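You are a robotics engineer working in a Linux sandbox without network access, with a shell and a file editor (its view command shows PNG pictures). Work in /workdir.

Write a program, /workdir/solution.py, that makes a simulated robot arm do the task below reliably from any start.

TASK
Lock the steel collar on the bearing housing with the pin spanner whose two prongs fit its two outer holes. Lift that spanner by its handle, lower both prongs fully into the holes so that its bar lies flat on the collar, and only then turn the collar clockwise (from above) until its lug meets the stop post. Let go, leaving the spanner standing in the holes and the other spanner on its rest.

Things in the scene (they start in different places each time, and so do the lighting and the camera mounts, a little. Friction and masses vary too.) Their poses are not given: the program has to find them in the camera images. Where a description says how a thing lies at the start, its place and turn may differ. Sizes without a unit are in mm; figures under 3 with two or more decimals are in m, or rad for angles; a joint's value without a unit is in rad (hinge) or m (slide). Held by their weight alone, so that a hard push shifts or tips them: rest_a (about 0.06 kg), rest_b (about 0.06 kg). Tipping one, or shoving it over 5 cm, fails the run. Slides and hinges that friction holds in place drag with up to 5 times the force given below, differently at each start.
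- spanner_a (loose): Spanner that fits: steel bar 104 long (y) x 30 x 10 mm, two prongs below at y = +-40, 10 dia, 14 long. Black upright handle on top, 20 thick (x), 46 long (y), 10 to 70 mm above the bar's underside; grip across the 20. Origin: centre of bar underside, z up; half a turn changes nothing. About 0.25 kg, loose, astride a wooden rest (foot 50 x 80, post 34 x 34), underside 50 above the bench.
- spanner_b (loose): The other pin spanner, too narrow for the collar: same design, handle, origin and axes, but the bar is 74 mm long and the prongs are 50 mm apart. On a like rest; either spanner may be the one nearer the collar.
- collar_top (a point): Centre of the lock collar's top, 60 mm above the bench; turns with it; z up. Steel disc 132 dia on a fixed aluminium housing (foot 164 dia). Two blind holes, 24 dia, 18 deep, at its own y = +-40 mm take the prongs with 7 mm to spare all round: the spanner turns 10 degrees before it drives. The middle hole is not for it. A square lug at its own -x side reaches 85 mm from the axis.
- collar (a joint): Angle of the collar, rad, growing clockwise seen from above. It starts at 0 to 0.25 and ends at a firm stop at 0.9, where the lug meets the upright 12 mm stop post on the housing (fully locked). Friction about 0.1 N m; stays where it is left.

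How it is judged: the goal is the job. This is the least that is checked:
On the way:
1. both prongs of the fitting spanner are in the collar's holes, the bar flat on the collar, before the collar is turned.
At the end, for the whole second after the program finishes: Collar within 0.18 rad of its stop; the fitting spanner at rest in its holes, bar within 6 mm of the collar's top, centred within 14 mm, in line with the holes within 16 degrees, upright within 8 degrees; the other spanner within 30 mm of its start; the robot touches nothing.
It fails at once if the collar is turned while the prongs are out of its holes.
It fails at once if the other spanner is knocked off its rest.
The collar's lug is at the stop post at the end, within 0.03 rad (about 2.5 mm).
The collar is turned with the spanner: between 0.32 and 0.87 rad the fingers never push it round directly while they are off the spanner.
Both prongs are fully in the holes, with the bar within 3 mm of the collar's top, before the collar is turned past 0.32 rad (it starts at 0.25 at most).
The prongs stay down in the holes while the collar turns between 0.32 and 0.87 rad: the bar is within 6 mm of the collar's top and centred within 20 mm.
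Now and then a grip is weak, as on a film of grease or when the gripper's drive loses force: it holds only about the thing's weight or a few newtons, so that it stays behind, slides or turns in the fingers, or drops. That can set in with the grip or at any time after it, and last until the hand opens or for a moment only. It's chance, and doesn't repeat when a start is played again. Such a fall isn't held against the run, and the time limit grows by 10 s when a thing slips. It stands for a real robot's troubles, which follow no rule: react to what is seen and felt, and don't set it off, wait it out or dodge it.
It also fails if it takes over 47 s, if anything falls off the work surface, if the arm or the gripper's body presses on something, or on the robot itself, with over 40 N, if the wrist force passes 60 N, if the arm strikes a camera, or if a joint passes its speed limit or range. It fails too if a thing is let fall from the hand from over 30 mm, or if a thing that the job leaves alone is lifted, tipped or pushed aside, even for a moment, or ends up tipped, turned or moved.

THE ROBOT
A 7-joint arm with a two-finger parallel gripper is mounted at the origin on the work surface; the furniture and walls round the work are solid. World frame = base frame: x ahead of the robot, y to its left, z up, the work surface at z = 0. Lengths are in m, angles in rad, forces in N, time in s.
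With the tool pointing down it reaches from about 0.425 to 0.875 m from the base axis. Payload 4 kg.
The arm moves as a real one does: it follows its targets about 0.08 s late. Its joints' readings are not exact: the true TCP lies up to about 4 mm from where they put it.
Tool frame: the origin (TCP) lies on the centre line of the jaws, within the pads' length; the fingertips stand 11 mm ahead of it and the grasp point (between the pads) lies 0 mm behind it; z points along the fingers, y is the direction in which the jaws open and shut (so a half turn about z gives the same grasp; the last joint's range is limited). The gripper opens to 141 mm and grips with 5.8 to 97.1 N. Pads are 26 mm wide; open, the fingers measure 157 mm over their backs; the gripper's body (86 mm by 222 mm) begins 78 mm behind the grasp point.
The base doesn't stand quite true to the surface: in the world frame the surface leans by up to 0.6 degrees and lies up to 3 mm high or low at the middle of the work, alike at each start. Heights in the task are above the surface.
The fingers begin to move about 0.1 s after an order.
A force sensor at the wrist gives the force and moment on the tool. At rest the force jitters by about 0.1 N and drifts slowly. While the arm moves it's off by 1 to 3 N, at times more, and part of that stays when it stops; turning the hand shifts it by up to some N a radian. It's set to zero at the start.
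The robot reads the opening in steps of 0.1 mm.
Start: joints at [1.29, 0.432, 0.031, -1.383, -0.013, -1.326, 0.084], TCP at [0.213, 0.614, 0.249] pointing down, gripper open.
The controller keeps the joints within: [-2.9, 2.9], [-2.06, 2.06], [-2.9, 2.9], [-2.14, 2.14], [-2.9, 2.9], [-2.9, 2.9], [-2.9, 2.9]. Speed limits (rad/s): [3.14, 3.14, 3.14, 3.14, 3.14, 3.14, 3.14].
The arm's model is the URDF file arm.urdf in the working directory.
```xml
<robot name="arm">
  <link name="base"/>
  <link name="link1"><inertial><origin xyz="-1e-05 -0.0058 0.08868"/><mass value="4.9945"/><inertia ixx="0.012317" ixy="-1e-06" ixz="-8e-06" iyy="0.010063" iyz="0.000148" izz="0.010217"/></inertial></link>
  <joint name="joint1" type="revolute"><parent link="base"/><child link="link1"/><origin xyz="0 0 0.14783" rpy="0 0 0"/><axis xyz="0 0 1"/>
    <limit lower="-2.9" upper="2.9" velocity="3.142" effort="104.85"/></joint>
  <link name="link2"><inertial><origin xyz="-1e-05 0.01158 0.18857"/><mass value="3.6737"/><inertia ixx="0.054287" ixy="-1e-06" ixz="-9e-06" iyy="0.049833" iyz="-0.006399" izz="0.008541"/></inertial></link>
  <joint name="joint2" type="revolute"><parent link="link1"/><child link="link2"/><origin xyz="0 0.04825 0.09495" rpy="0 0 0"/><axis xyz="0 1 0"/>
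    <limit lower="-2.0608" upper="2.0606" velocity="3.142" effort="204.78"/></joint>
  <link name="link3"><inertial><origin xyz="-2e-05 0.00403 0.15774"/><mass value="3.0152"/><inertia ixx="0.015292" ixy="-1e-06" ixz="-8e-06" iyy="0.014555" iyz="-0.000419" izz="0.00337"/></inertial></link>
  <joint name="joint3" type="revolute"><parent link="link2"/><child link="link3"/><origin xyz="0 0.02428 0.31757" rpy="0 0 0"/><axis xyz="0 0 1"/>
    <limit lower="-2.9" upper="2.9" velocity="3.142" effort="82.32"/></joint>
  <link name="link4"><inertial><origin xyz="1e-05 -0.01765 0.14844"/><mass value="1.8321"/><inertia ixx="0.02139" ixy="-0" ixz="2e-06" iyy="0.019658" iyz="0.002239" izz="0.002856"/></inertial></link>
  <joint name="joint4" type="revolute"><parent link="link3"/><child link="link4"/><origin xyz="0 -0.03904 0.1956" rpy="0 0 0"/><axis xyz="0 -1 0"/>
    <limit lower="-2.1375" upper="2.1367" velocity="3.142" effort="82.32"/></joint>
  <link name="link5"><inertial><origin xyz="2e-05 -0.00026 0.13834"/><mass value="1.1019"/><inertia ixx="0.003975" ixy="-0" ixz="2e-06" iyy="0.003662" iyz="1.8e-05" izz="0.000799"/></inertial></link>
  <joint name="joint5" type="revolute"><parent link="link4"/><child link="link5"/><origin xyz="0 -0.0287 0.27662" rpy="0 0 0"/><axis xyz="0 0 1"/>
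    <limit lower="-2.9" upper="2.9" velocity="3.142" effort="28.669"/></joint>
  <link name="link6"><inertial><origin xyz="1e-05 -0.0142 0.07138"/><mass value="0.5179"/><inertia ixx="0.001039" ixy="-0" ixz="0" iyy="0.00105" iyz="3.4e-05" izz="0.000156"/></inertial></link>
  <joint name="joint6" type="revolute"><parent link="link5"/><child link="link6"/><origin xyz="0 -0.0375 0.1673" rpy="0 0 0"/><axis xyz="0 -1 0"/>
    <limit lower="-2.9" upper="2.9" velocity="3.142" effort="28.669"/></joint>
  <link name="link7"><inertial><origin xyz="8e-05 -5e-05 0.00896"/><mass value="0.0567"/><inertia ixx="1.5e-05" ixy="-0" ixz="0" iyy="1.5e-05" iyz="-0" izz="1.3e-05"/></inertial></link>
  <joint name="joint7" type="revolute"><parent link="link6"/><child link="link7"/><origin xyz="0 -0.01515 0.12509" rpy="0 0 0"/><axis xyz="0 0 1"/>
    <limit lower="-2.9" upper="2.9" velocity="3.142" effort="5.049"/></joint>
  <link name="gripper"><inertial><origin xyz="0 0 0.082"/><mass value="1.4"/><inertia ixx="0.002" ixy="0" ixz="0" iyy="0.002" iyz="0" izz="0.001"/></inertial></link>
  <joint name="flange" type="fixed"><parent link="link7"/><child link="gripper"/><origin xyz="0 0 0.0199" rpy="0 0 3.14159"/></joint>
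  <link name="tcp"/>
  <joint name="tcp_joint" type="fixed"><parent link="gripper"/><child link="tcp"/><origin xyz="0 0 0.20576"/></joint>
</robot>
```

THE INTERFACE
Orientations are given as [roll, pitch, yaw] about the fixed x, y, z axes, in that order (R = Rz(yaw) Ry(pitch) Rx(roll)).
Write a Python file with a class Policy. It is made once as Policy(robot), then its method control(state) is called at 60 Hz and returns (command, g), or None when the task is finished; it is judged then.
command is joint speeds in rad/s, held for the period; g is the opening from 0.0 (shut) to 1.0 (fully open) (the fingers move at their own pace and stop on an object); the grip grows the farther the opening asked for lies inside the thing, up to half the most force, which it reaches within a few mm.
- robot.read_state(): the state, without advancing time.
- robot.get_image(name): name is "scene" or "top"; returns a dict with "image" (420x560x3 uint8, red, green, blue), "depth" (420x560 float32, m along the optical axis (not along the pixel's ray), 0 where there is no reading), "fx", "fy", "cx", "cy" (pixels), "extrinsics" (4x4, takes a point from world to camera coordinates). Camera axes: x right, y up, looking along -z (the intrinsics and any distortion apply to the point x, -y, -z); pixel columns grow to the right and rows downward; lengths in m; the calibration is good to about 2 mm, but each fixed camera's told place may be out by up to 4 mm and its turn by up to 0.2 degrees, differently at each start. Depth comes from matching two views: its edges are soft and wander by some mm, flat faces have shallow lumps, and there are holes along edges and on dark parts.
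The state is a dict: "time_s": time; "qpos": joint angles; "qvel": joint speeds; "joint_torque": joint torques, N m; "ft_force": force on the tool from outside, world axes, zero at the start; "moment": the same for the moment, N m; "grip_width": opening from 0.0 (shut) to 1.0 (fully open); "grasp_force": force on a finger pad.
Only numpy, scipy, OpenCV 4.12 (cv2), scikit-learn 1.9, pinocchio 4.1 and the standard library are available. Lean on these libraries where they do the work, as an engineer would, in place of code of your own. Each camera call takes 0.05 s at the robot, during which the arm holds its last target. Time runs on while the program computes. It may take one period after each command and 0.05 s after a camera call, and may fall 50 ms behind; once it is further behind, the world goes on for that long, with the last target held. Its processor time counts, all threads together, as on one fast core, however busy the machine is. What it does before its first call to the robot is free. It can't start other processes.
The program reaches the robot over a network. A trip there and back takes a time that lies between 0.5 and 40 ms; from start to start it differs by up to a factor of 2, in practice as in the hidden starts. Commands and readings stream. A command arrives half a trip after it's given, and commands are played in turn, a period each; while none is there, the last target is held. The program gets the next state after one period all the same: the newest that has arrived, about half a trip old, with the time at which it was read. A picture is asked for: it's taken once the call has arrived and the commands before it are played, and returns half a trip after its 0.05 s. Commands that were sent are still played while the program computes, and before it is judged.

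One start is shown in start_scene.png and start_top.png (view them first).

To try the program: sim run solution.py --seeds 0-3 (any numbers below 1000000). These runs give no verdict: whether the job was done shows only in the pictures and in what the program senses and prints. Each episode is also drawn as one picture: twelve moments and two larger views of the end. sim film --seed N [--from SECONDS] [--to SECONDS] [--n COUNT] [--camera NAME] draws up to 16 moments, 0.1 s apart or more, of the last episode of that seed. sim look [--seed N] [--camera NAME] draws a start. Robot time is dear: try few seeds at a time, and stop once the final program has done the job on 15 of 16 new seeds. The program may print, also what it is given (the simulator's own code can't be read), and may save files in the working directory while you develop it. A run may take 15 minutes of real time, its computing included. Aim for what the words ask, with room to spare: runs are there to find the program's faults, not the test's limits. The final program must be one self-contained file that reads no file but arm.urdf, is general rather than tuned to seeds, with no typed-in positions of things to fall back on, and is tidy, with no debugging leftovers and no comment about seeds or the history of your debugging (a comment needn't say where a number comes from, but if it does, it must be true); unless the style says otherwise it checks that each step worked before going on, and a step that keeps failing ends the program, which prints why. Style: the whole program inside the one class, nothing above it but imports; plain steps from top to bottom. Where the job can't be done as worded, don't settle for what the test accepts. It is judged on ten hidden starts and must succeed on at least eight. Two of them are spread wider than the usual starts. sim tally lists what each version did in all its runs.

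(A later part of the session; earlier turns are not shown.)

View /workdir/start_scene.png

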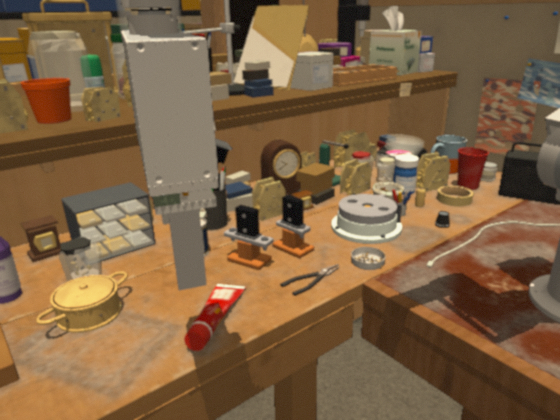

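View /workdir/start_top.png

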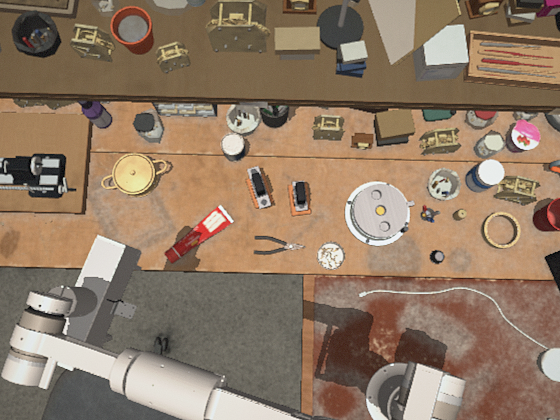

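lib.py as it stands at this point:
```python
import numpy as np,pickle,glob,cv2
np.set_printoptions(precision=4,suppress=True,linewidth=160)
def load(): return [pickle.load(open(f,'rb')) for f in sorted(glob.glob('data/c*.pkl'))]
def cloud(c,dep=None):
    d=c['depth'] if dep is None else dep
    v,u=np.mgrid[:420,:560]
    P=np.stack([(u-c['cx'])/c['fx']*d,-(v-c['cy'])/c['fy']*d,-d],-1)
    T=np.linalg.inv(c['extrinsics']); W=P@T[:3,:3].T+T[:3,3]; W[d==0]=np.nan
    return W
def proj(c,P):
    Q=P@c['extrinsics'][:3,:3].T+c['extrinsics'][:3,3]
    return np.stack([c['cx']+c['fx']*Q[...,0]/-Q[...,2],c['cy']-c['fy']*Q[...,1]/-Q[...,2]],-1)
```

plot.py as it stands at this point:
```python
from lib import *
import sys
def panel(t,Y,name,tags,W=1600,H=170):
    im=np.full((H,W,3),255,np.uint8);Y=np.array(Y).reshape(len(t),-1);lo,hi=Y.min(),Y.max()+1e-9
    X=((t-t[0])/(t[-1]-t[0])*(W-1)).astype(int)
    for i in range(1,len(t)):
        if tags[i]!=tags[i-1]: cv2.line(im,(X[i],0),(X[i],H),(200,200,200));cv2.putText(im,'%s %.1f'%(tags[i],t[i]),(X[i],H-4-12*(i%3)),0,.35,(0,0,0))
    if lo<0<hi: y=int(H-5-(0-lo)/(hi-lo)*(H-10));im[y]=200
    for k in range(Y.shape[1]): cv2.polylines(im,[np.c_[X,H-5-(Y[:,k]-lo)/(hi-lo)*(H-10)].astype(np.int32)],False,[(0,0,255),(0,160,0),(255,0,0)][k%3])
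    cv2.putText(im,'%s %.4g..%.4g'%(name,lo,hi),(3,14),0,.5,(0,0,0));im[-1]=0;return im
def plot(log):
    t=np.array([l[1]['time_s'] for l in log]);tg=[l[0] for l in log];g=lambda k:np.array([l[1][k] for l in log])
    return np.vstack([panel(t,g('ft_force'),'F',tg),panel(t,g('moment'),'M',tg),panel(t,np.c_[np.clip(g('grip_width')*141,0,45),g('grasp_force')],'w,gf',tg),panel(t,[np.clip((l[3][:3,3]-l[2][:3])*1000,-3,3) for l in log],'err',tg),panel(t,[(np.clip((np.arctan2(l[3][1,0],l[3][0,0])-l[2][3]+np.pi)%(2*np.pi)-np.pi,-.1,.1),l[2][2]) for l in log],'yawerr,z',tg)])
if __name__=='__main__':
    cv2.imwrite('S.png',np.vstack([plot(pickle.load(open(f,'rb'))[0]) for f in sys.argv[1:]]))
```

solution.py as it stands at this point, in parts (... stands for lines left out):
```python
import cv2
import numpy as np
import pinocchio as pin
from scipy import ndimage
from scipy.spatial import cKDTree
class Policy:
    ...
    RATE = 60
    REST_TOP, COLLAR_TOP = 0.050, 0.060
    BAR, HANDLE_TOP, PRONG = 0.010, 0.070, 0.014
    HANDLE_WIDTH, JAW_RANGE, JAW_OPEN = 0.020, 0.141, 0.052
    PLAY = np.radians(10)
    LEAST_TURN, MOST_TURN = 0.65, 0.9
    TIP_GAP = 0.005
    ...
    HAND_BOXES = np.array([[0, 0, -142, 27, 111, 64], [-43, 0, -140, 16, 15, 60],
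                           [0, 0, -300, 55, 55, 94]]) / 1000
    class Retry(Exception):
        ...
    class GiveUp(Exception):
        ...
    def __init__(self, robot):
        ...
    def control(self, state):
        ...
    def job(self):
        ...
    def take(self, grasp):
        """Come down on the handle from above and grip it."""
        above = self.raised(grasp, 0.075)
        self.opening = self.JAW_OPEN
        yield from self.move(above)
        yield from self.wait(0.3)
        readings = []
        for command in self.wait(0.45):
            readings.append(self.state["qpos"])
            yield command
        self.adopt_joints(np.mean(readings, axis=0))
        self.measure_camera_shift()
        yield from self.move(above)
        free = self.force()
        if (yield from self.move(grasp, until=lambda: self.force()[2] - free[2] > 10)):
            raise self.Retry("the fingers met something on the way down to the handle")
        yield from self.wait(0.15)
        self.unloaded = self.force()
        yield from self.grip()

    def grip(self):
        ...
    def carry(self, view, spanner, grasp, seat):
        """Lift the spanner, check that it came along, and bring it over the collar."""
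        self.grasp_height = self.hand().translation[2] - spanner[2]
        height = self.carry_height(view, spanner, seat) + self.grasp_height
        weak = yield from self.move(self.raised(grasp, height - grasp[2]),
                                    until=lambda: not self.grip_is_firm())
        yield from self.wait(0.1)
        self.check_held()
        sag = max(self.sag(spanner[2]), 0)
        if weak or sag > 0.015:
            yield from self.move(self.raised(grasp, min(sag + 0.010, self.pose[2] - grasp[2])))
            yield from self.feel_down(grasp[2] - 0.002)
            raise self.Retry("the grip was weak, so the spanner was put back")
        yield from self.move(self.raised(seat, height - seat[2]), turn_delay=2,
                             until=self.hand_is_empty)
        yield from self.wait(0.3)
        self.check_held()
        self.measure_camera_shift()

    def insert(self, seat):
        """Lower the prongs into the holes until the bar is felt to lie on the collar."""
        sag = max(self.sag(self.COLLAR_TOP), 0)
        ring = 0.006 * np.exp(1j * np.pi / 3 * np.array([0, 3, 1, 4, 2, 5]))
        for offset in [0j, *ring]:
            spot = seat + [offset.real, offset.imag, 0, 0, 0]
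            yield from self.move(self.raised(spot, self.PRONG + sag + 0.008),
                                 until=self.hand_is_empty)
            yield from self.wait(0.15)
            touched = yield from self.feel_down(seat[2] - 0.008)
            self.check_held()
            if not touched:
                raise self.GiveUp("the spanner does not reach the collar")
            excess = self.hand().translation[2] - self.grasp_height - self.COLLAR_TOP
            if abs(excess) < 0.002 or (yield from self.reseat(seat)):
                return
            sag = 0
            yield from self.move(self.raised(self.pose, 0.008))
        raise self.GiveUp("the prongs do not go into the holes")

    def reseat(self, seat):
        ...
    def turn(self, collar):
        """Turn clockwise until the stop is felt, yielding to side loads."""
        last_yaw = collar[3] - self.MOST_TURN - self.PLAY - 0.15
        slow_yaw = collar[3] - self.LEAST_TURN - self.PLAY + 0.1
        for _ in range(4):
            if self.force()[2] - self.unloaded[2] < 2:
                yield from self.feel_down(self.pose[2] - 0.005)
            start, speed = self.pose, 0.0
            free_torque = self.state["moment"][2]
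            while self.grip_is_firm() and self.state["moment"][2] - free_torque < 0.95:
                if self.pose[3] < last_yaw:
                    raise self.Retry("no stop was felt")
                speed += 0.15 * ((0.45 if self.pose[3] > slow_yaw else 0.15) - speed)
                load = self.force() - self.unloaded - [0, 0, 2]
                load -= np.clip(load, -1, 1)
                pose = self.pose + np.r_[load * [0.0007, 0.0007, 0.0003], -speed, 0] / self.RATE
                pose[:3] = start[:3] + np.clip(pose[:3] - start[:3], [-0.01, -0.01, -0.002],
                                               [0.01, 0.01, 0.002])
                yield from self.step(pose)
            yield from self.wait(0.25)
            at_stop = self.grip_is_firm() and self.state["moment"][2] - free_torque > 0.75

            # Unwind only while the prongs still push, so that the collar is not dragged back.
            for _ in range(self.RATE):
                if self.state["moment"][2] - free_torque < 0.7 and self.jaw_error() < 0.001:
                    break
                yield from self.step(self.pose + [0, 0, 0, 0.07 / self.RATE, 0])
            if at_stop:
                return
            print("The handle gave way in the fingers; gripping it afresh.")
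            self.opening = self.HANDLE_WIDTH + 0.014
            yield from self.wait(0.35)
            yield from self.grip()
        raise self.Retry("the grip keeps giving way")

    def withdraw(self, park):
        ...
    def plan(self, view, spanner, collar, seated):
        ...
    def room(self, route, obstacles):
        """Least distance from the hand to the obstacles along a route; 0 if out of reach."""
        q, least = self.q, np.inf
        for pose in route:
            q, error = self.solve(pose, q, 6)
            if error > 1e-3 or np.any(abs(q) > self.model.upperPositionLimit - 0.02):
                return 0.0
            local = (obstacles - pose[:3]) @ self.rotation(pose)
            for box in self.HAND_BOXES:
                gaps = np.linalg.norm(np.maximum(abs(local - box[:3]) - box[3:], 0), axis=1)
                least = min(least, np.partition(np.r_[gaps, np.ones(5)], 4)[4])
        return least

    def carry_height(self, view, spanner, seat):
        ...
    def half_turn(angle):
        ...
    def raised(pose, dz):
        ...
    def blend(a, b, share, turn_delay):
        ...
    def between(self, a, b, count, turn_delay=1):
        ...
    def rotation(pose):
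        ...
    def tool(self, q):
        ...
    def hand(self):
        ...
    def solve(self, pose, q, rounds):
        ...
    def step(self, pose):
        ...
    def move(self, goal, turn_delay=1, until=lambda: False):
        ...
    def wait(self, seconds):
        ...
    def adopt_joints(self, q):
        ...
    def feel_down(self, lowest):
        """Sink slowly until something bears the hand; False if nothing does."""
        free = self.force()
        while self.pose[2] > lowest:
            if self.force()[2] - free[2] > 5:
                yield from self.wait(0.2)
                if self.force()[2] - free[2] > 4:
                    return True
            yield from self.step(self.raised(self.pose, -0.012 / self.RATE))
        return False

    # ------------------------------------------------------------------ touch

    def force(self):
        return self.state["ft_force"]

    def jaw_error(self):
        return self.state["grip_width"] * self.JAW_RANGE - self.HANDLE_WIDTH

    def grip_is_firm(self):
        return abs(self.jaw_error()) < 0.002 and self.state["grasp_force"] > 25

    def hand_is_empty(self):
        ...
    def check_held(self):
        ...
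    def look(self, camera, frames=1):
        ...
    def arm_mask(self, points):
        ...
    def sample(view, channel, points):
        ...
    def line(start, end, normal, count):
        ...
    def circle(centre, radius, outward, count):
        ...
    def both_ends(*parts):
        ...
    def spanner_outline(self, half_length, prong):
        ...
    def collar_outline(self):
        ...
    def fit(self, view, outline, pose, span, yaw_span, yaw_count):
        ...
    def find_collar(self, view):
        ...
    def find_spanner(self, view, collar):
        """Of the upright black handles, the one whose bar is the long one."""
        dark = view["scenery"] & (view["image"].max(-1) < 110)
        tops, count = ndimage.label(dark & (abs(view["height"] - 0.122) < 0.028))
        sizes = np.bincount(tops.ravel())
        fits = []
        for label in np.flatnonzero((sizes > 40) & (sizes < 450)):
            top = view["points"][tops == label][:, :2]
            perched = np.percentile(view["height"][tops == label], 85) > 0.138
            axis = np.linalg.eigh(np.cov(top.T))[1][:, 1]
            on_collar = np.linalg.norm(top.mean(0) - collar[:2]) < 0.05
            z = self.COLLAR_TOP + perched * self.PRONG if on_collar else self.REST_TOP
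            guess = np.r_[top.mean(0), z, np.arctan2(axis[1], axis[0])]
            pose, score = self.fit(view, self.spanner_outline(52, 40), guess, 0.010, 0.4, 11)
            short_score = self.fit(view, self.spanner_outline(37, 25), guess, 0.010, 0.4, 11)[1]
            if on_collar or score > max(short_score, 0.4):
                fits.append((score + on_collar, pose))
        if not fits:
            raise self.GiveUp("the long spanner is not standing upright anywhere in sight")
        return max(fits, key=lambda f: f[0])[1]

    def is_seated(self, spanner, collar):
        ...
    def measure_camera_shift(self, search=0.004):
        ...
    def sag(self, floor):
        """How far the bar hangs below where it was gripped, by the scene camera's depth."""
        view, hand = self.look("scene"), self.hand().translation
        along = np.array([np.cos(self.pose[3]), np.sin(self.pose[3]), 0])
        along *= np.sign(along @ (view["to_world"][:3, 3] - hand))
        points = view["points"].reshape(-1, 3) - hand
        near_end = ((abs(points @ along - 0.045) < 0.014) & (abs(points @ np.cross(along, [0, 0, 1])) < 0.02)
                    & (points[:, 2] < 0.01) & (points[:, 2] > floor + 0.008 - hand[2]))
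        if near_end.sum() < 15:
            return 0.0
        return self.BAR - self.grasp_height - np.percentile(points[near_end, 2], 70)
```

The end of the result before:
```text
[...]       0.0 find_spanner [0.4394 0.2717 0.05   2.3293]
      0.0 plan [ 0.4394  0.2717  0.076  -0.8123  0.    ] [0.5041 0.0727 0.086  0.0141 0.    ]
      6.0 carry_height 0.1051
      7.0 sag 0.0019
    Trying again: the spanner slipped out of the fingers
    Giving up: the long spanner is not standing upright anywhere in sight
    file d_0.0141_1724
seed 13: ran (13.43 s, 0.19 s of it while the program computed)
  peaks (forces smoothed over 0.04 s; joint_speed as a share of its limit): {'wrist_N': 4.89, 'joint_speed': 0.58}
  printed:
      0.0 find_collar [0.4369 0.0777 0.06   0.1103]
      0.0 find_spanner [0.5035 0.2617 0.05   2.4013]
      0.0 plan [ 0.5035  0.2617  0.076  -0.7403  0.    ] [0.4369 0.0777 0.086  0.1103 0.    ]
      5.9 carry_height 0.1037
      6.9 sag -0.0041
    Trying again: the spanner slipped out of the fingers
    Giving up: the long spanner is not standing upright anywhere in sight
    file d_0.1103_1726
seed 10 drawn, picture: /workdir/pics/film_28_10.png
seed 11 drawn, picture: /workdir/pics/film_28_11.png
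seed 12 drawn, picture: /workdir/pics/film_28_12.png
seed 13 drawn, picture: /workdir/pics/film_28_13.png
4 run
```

```bash
cd /workdir; cat > off6.py <<'E'
from lib import *
T=[];U=[]
for f in ['0.3382_1649','0.0234_1720','0.1143_1722','0.0141_1724','0.1103_1726']:
    log,pics,info=pickle.load(open('data/d_%s.pkl'%f,'rb'));C=info[0][1]
    c=[x for x in pics if x[2]==3][1][4];u=proj(c,C[:3]+[0,.09,0]);s=3.2
    T.append(cv2.warpAffine(c['image'],np.array([[s,0,290-s*u[0]],[0,s,180-s*u[1]]]),(580,360),flags=cv2.INTER_CUBIC)[...,::-1])
for k in('23_6','28_10','28_11','28_12','28_13'):
    U.append(cv2.resize(cv2.imread('pics/film_%s.png'%k)[850:1000,810:1052],(580,360),interpolation=cv2.INTER_CUBIC))
cv2.imwrite('T.png',np.hstack([np.vstack(T),np.vstack(U)]))
E
python3 off6.py
```

View /workdir/T.png

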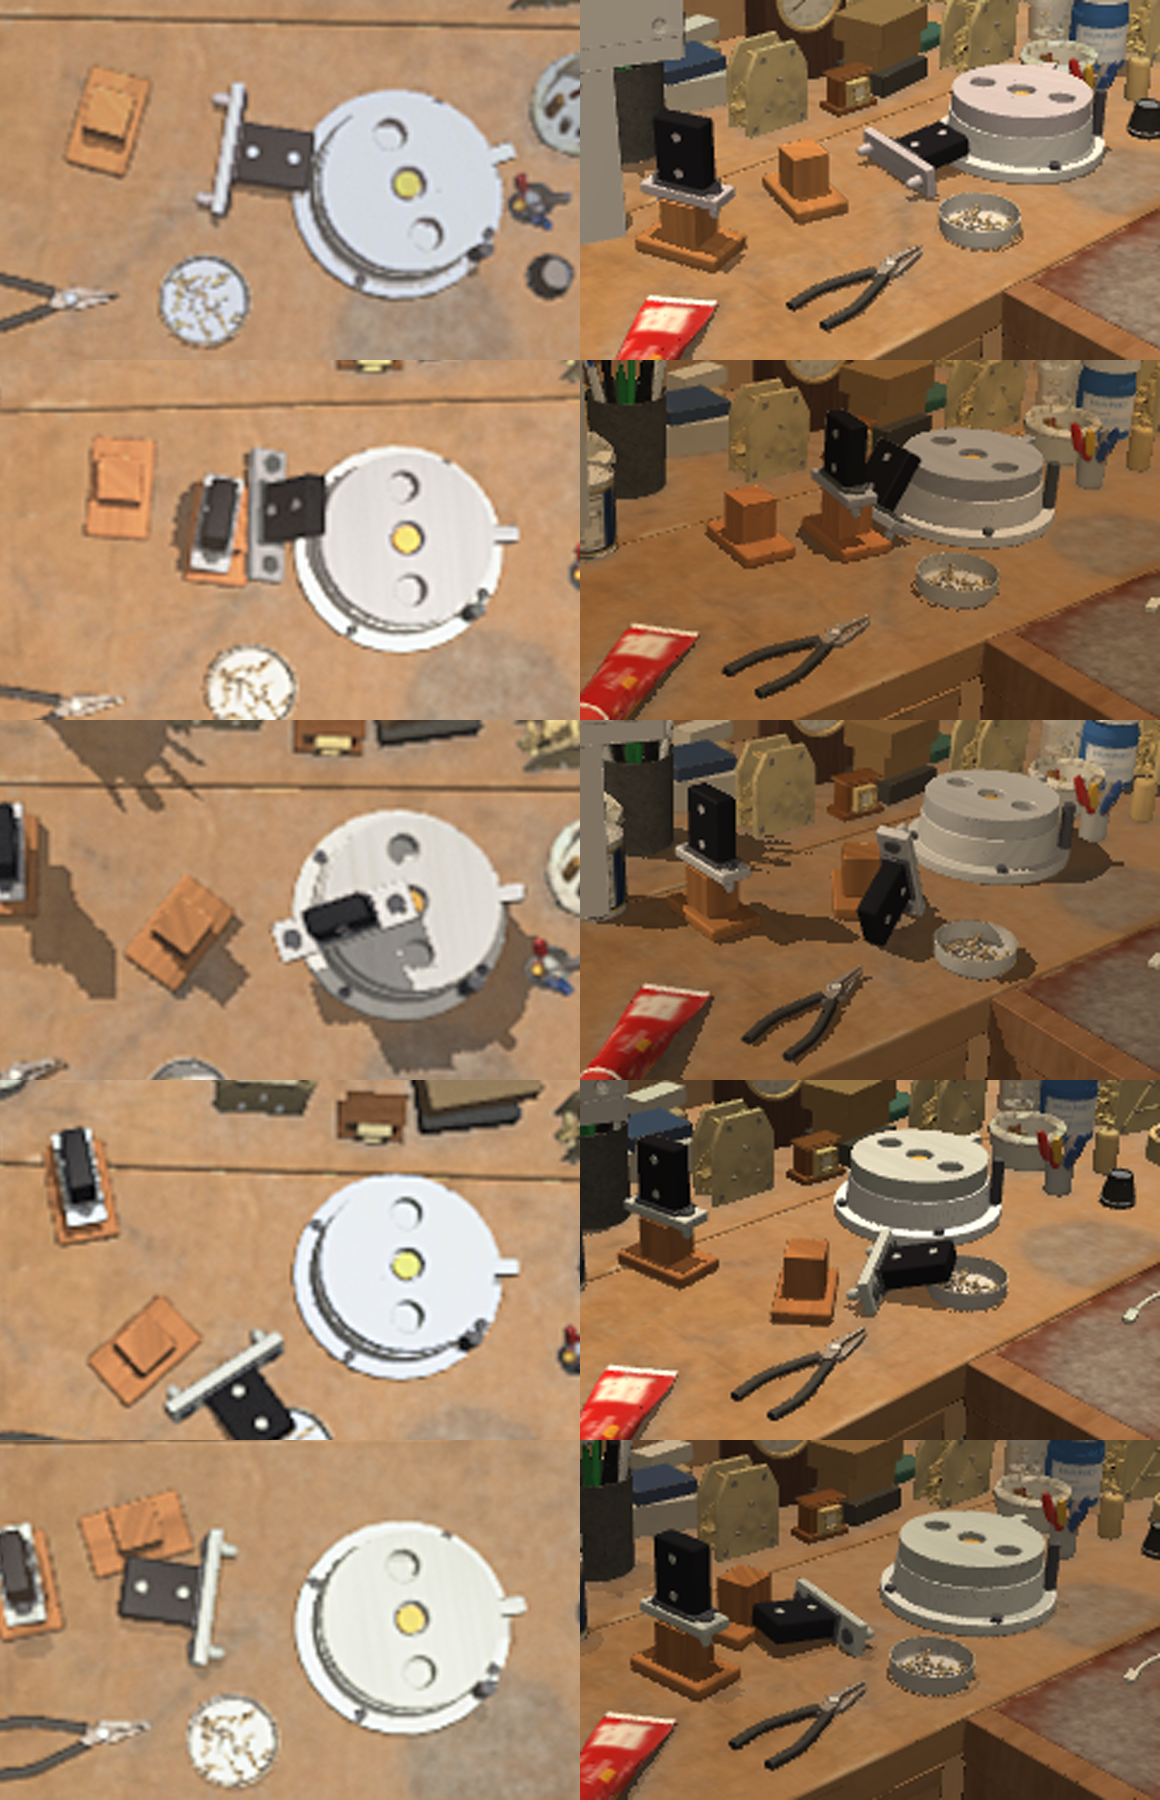

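```bash
cd /workdir; python3 - <<'E'
s=open('solution.py').read()
def rep(a,b):
    global s
    assert s.count(a)==1,a
    s=s.replace(a,b)
rep("collar[:2]) < 0.05\n","collar[:2]) < 0.075\n")
rep('''        sag = max(self.sag(spanner[2]), 0)
        if weak or sag > 0.015:''','''        sag = self.sag(spanner[2])
        if weak or 0.015 < sag < np.inf:''')
rep('''        sag = max(self.sag(self.COLLAR_TOP), 0)
''','''        slow_from = min(self.PRONG + self.sag(self.COLLAR_TOP) + 0.008, self.pose[2] - seat[2])
''')
rep('''            yield from self.move(self.raised(spot, self.PRONG + sag + 0.008),
                                 until=self.hand_is_empty)
            yield from self.wait(0.15)
            touched = yield from self.feel_down(seat[2] - 0.008)
''','''            yield from self.move(self.raised(spot, slow_from),
                                 until=lambda: self.hand_is_empty() or self.push() > 5)
            yield from self.wait(0.15)
            self.check_held()
            touched = yield from self.feel_down(seat[2] - 0.008)
''')
rep('''            sag = 0
            yield from self.move(self.raised(self.pose, 0.008))
''','''            slow_from = self.PRONG + 0.006
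            yield from self.move(self.raised(self.pose, seat[2] + slow_from - self.pose[2]))
''')
rep('''        free = self.force()
        while self.pose[2] > lowest:
            if self.force()[2] - free[2] > 5:
                yield from self.wait(0.2)
                if self.force()[2] - free[2] > 4:
''','''        while self.pose[2] > lowest:
            if self.push() > 3.5:
                yield from self.wait(0.2)
                if self.push() > 3:
''')
rep('''        free = self.force()
        if (yield from self.move(grasp, until=lambda: self.force()[2] - free[2] > 10)):''','''        self.unloaded = self.force()
        if (yield from self.move(grasp, until=lambda: self.push() > 10)):''')
rep("if self.force()[2] - self.unloaded[2] < 2:","if self.push() < 2:")
rep('''    def jaw_error(self):''','''    def push(self):
        """Upward force on the hand, over what the empty hand reads."""
        return self.force()[2] - self.unloaded[2]

    def jaw_error(self):''')
rep('''by the scene camera's depth."""''','''by the scene camera; inf if unseen."""''')
rep('''            return 0.0
        return self.BAR - self.grasp_height - np.percentile(points[near_end, 2], 70)''','''            return np.inf
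        return max(self.BAR - self.grasp_height - np.percentile(points[near_end, 2], 70), 0)''')
open('solution.py','w').write(s)
E
cat solution.py dbg.py > dev.py
cat dev.py drop.inc | sed 's/>.045: s.t0/>.08: s.t0/' > t_drop.py
cat dev.py - > t_miss.py <<'E'
_plan=Policy.plan
def plan(s,*a):
    g,t=_plan(s,*a);return g,t+[0.002,0.0125,0,0,0]
Policy.plan=plan
E
cat dev.py - > t_stay.py <<'E'
def tamper(s,c):
    t=s.state['time_s']
    if s.tag=='carry' and not hasattr(s,'t0'): s.t0=t
    if hasattr(s,'t0') and s.t0+.15<t<s.t0+.9: return c[0],.0202/.141
    if s.tag=='turn' and not hasattr(s,'t1'): s.t1=t
    if hasattr(s,'t1') and s.tag=='turn' and s.t1+.8<t and not hasattr(s,'over'):
        if s.opening>.02: s.over=1
        else: return c[0],.0197/.141
    return c
Policy.tamper=tamper
E
cat dev.py - > t_over.py <<'E'
def tamper(s,c):
    t=s.state['time_s']
    if s.tag=='insert' and not hasattr(s,'t0'): s.t0=t
    if hasattr(s,'t0') and t<s.t0+.25: return c[0],.024/.141
    return c
Policy.tamper=tamper
E
(sim run t_drop.py --seeds 11; sim run t_miss.py --seeds 9; sim run t_stay.py --seeds 7; sim run t_over.py --seeds 10) | grep -v shift
```

```text
seed 11: ran (43.25 s, 0.31 s of it while the program computed)
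  peaks (forces smoothed over 0.04 s; joint_speed as a share of its limit): {'wrist_N': 11.98, 'joint_speed': 0.59}
  printed:
      0.0 find_collar [0.4811 0.0401 0.06   0.1143]
      0.0 find_spanner [0.4641 0.2088 0.05   2.5222]
      0.0 plan [ 0.4641  0.2088  0.076  -0.6194  0.    ] [0.4811 0.0401 0.086  0.1143 0.    ]
      5.7 carry_height 0.1042
      6.7 sag 0
    Trying again: the spanner slipped out of the fingers
      11.8 find_spanner [0.4666 0.0896 0.06   1.8669]
      11.8 plan [ 0.4666  0.0896  0.086  -1.2747  0.    ] [0.4811 0.0401 0.086  0.1143 0.    ]
      18.1 carry_height 0.1152
      19.1 sag 0.0078
      21.7 sag 0.0059
      24.7 felt True z 0.0927 excess 0.0065 [0.3008 0.7373 6.8703]
      26.2 felt True z 0.0809 excess -0.0052 [-0.89    0.3982  8.907 ]
      28.1 felt True z 0.0843 excess -0.0018 [-0.558  -0.4053  4.2392]
    The handle gave way in the fingers; gripping it afresh.
      35.3 felt True z 0.0819 excess -0.0042 [-2.642  -0.4324 11.8437]
      41.7 find_spanner [0.4799 0.0409 0.06   2.2428]
    Locked: the collar turned about 0.84 rad to its stop.
    file d_0.1143_1836
seed 11 drawn, picture: /workdir/pics/film_29_11.png
1 run
seed 9: stopped at 67.00 s: out of time (67.0 s, 0.26 s of it while the program computed)
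  peaks (forces smoothed over 0.04 s; joint_speed as a share of its limit): {'wrist_N': 12.48, 'joint_speed': 0.47}
  printed:
      0.0 find_collar [0.4901 0.0439 0.06   0.418 ]
      0.0 find_spanner [ 0.4425  0.2031  0.05   -2.6682]
      0.0 plan [0.4425 0.2031 0.076  0.4733 0.    ] [0.4901 0.0439 0.086  0.418  0.    ]
      5.6 carry_height 0.1046
      6.6 sag 0.0012
      8.2 sag 0.0011
      10.2 felt True z 0.1008 excess 0.0147 [-2.0127 -0.1178  8.6693]
      11.2 felt True z 0.0946 excess 0.0086 [-0.446  -0.387   8.8901]
      14.6 felt True z 0.0992 excess 0.0132 [-1.3556 -0.302   9.0134]
      15.4 felt True z 0.0948 excess 0.0088 [-0.5485  0.069   7.6701]
      18.6 felt True z 0.1018 excess 0.0158 [ 0.7596  0.1799 10.1131]
      19.7 felt True z 0.0945 excess 0.0085 [-0.6333 -0.1876  8.2679]
      23.1 felt True z 0.0993 excess 0.0132 [-1.5725 -0.0596  8.4109]
      24.0 felt True z 0.0948 excess 0.0088 [-0.8086 -0.1838  7.3358]
      28.5 felt True z 0.0857 excess -0.0003 [-1.9058  0.0904  9.8957]
      36.2 find_spanner [0.476  0.0537 0.06   2.7418]
      36.2 plan [ 0.476   0.0537  0.086  -0.3998  0.    ] [0.4901 0.0439 0.086  0.418  0.    ]
      41.9 carry_height 0.1252
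      42.9 sag 0
      44.6 sag inf
    file d_0.4180_1861
      49.6 felt True z 0.1029 excess 0.0168 [-2.4367 -0.3007  5.9038]
      50.8 felt True z 0.0948 excess 0.0087 [-0.8212  0.135   7.687 ]
      54.1 felt True z 0.0995 excess 0.0134 [-2.134  -0.0858  8.7585]
      55.0 felt True z 0.0947 excess 0.0086 [-0.8086  0.0639  7.4665]
      58.4 felt True z 0.0993 excess 0.0132 [-4.1519 -0.1569 11.8183]
      59.3 felt True z 0.0947 excess 0.0086 [-0.769  -0.3356  7.6475]
      62.7 felt True z 0.0994 excess 0.0133 [-1.7793 -0.1477  9.5065]
      63.6 felt True z 0.0947 excess 0.0086 [-0.8854  0.0444  7.5041]
seed 9 drawn, picture: /workdir/pics/film_30_9.png
1 run
seed 7: ran (36.27 s, 0.38 s of it while the program computed)
  peaks (forces smoothed over 0.04 s; joint_speed as a share of its limit): {'wrist_N': 13.73, 'joint_speed': 0.36}
  printed:
      0.0 find_collar [0.4507 0.0518 0.06   0.251 ]
      0.0 find_spanner [ 0.5058  0.3649  0.05   -2.8591]
      0.0 plan [0.5058 0.3649 0.076  0.2825 0.    ] [0.4507 0.0518 0.086  0.251  0.    ]
      5.5 carry_height 0.1609
      6.0 sag inf
      7.0 felt True z 0.0981 excess 0.0121 [-2.3745 -1.7408 11.6567]
    Trying again: the grip was weak, so the spanner was put back
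      10.4 find_spanner [ 0.5028  0.3649  0.05   -2.8583]
      10.4 plan [0.5028 0.3649 0.076  0.2833 0.    ] [0.4507 0.0518 0.086  0.251  0.    ]
      15.7 carry_height 0.16
      16.9 sag 0.0054
      18.9 sag 0.0086
      23.0 felt True z 0.0867 excess 0.0007 [-1.8424 -0.2957 12.2401]
    The handle gave way in the fingers; gripping it afresh.
      25.9 felt True z 0.0863 excess 0.0003 [-2.8848 -0.6283 12.9689]
      34.6 find_spanner [0.4516 0.0514 0.06   2.3506]
    Locked: the collar turned about 0.87 rad to its stop.
    file d_0.2510_1887
seed 7 drawn, picture: /workdir/pics/film_31_7.png
1 run
seed 10: ran (14.15 s, 0.26 s of it while the program computed)
  peaks (forces smoothed over 0.04 s; joint_speed as a share of its limit): {'wrist_N': 3.91, 'joint_speed': 0.31}
  printed:
      0.0 find_collar [0.4681 0.0797 0.06   0.0234]
      0.0 find_spanner [0.5219 0.2975 0.05   3.0055]
      0.0 plan [ 0.5219  0.2975  0.076  -0.1361  0.    ] [0.4681 0.0797 0.086  0.0234 0.    ]
      5.6 carry_height 0.1582
      6.8 sag 0
      8.7 sag 0.0029
    Trying again: the spanner slipped out of the fingers
    Giving up: the long spanner is not standing upright anywhere in sight
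    file d_0.0234_1905
seed 10 drawn, picture: /workdir/pics/film_32_10.png
1 run
```

View /workdir/pics/film_32_10.png

```bash
cd /workdir; python3 plot.py data/d_0.1143_1836.pkl data/d_0.4180_1861.pkl; sim film --seed 9 --from 10 --to 36 --n 16
```

View /workdir/S.png

View /workdir/pics/film_30_9.png

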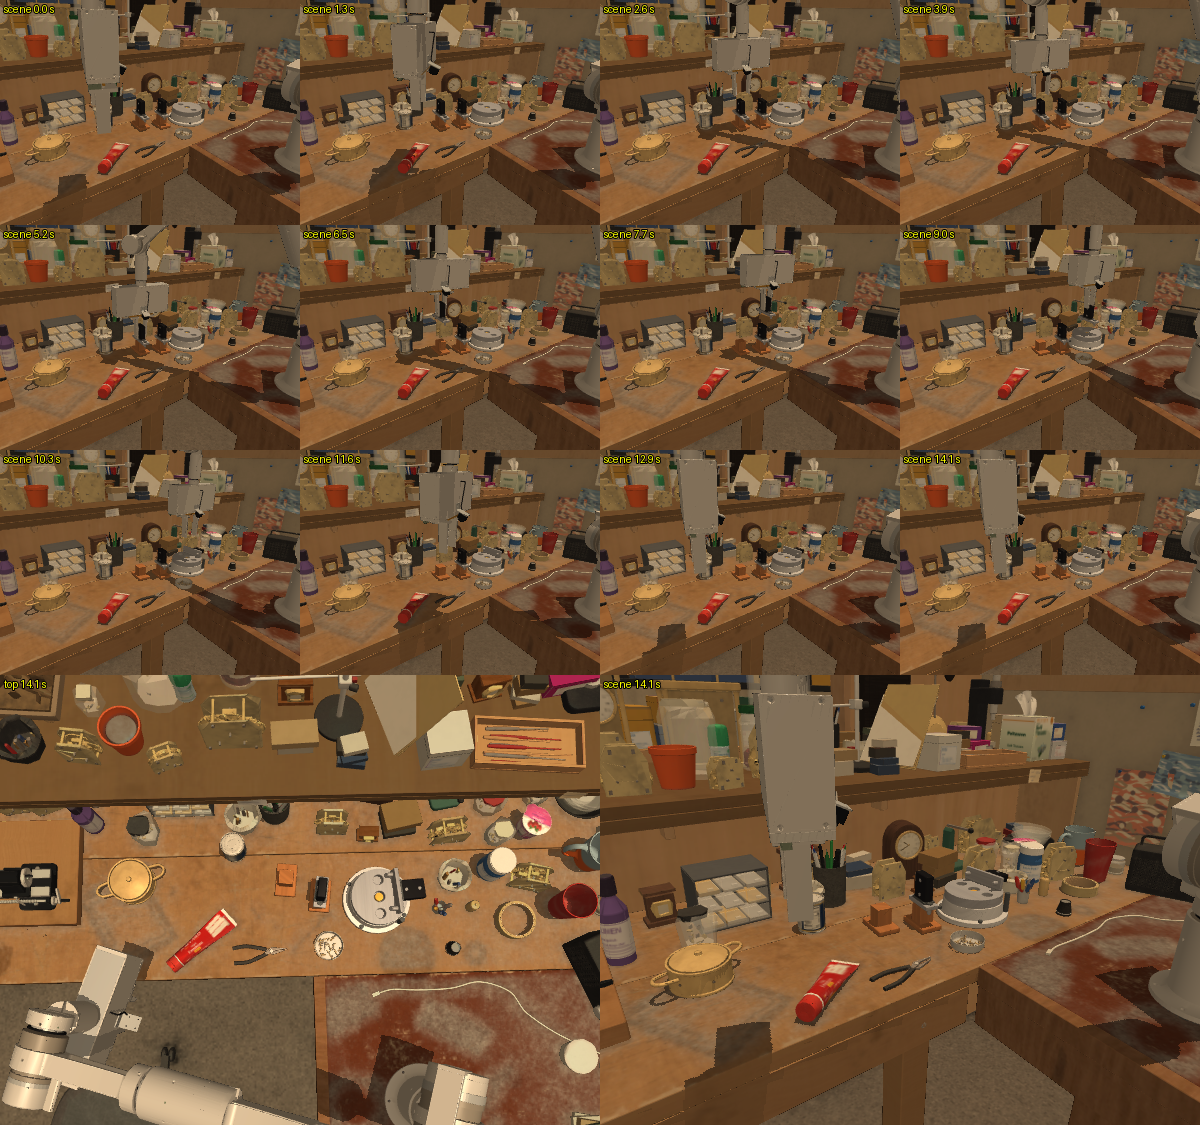

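```text
picture: /workdir/pics/part_0_9.png
```

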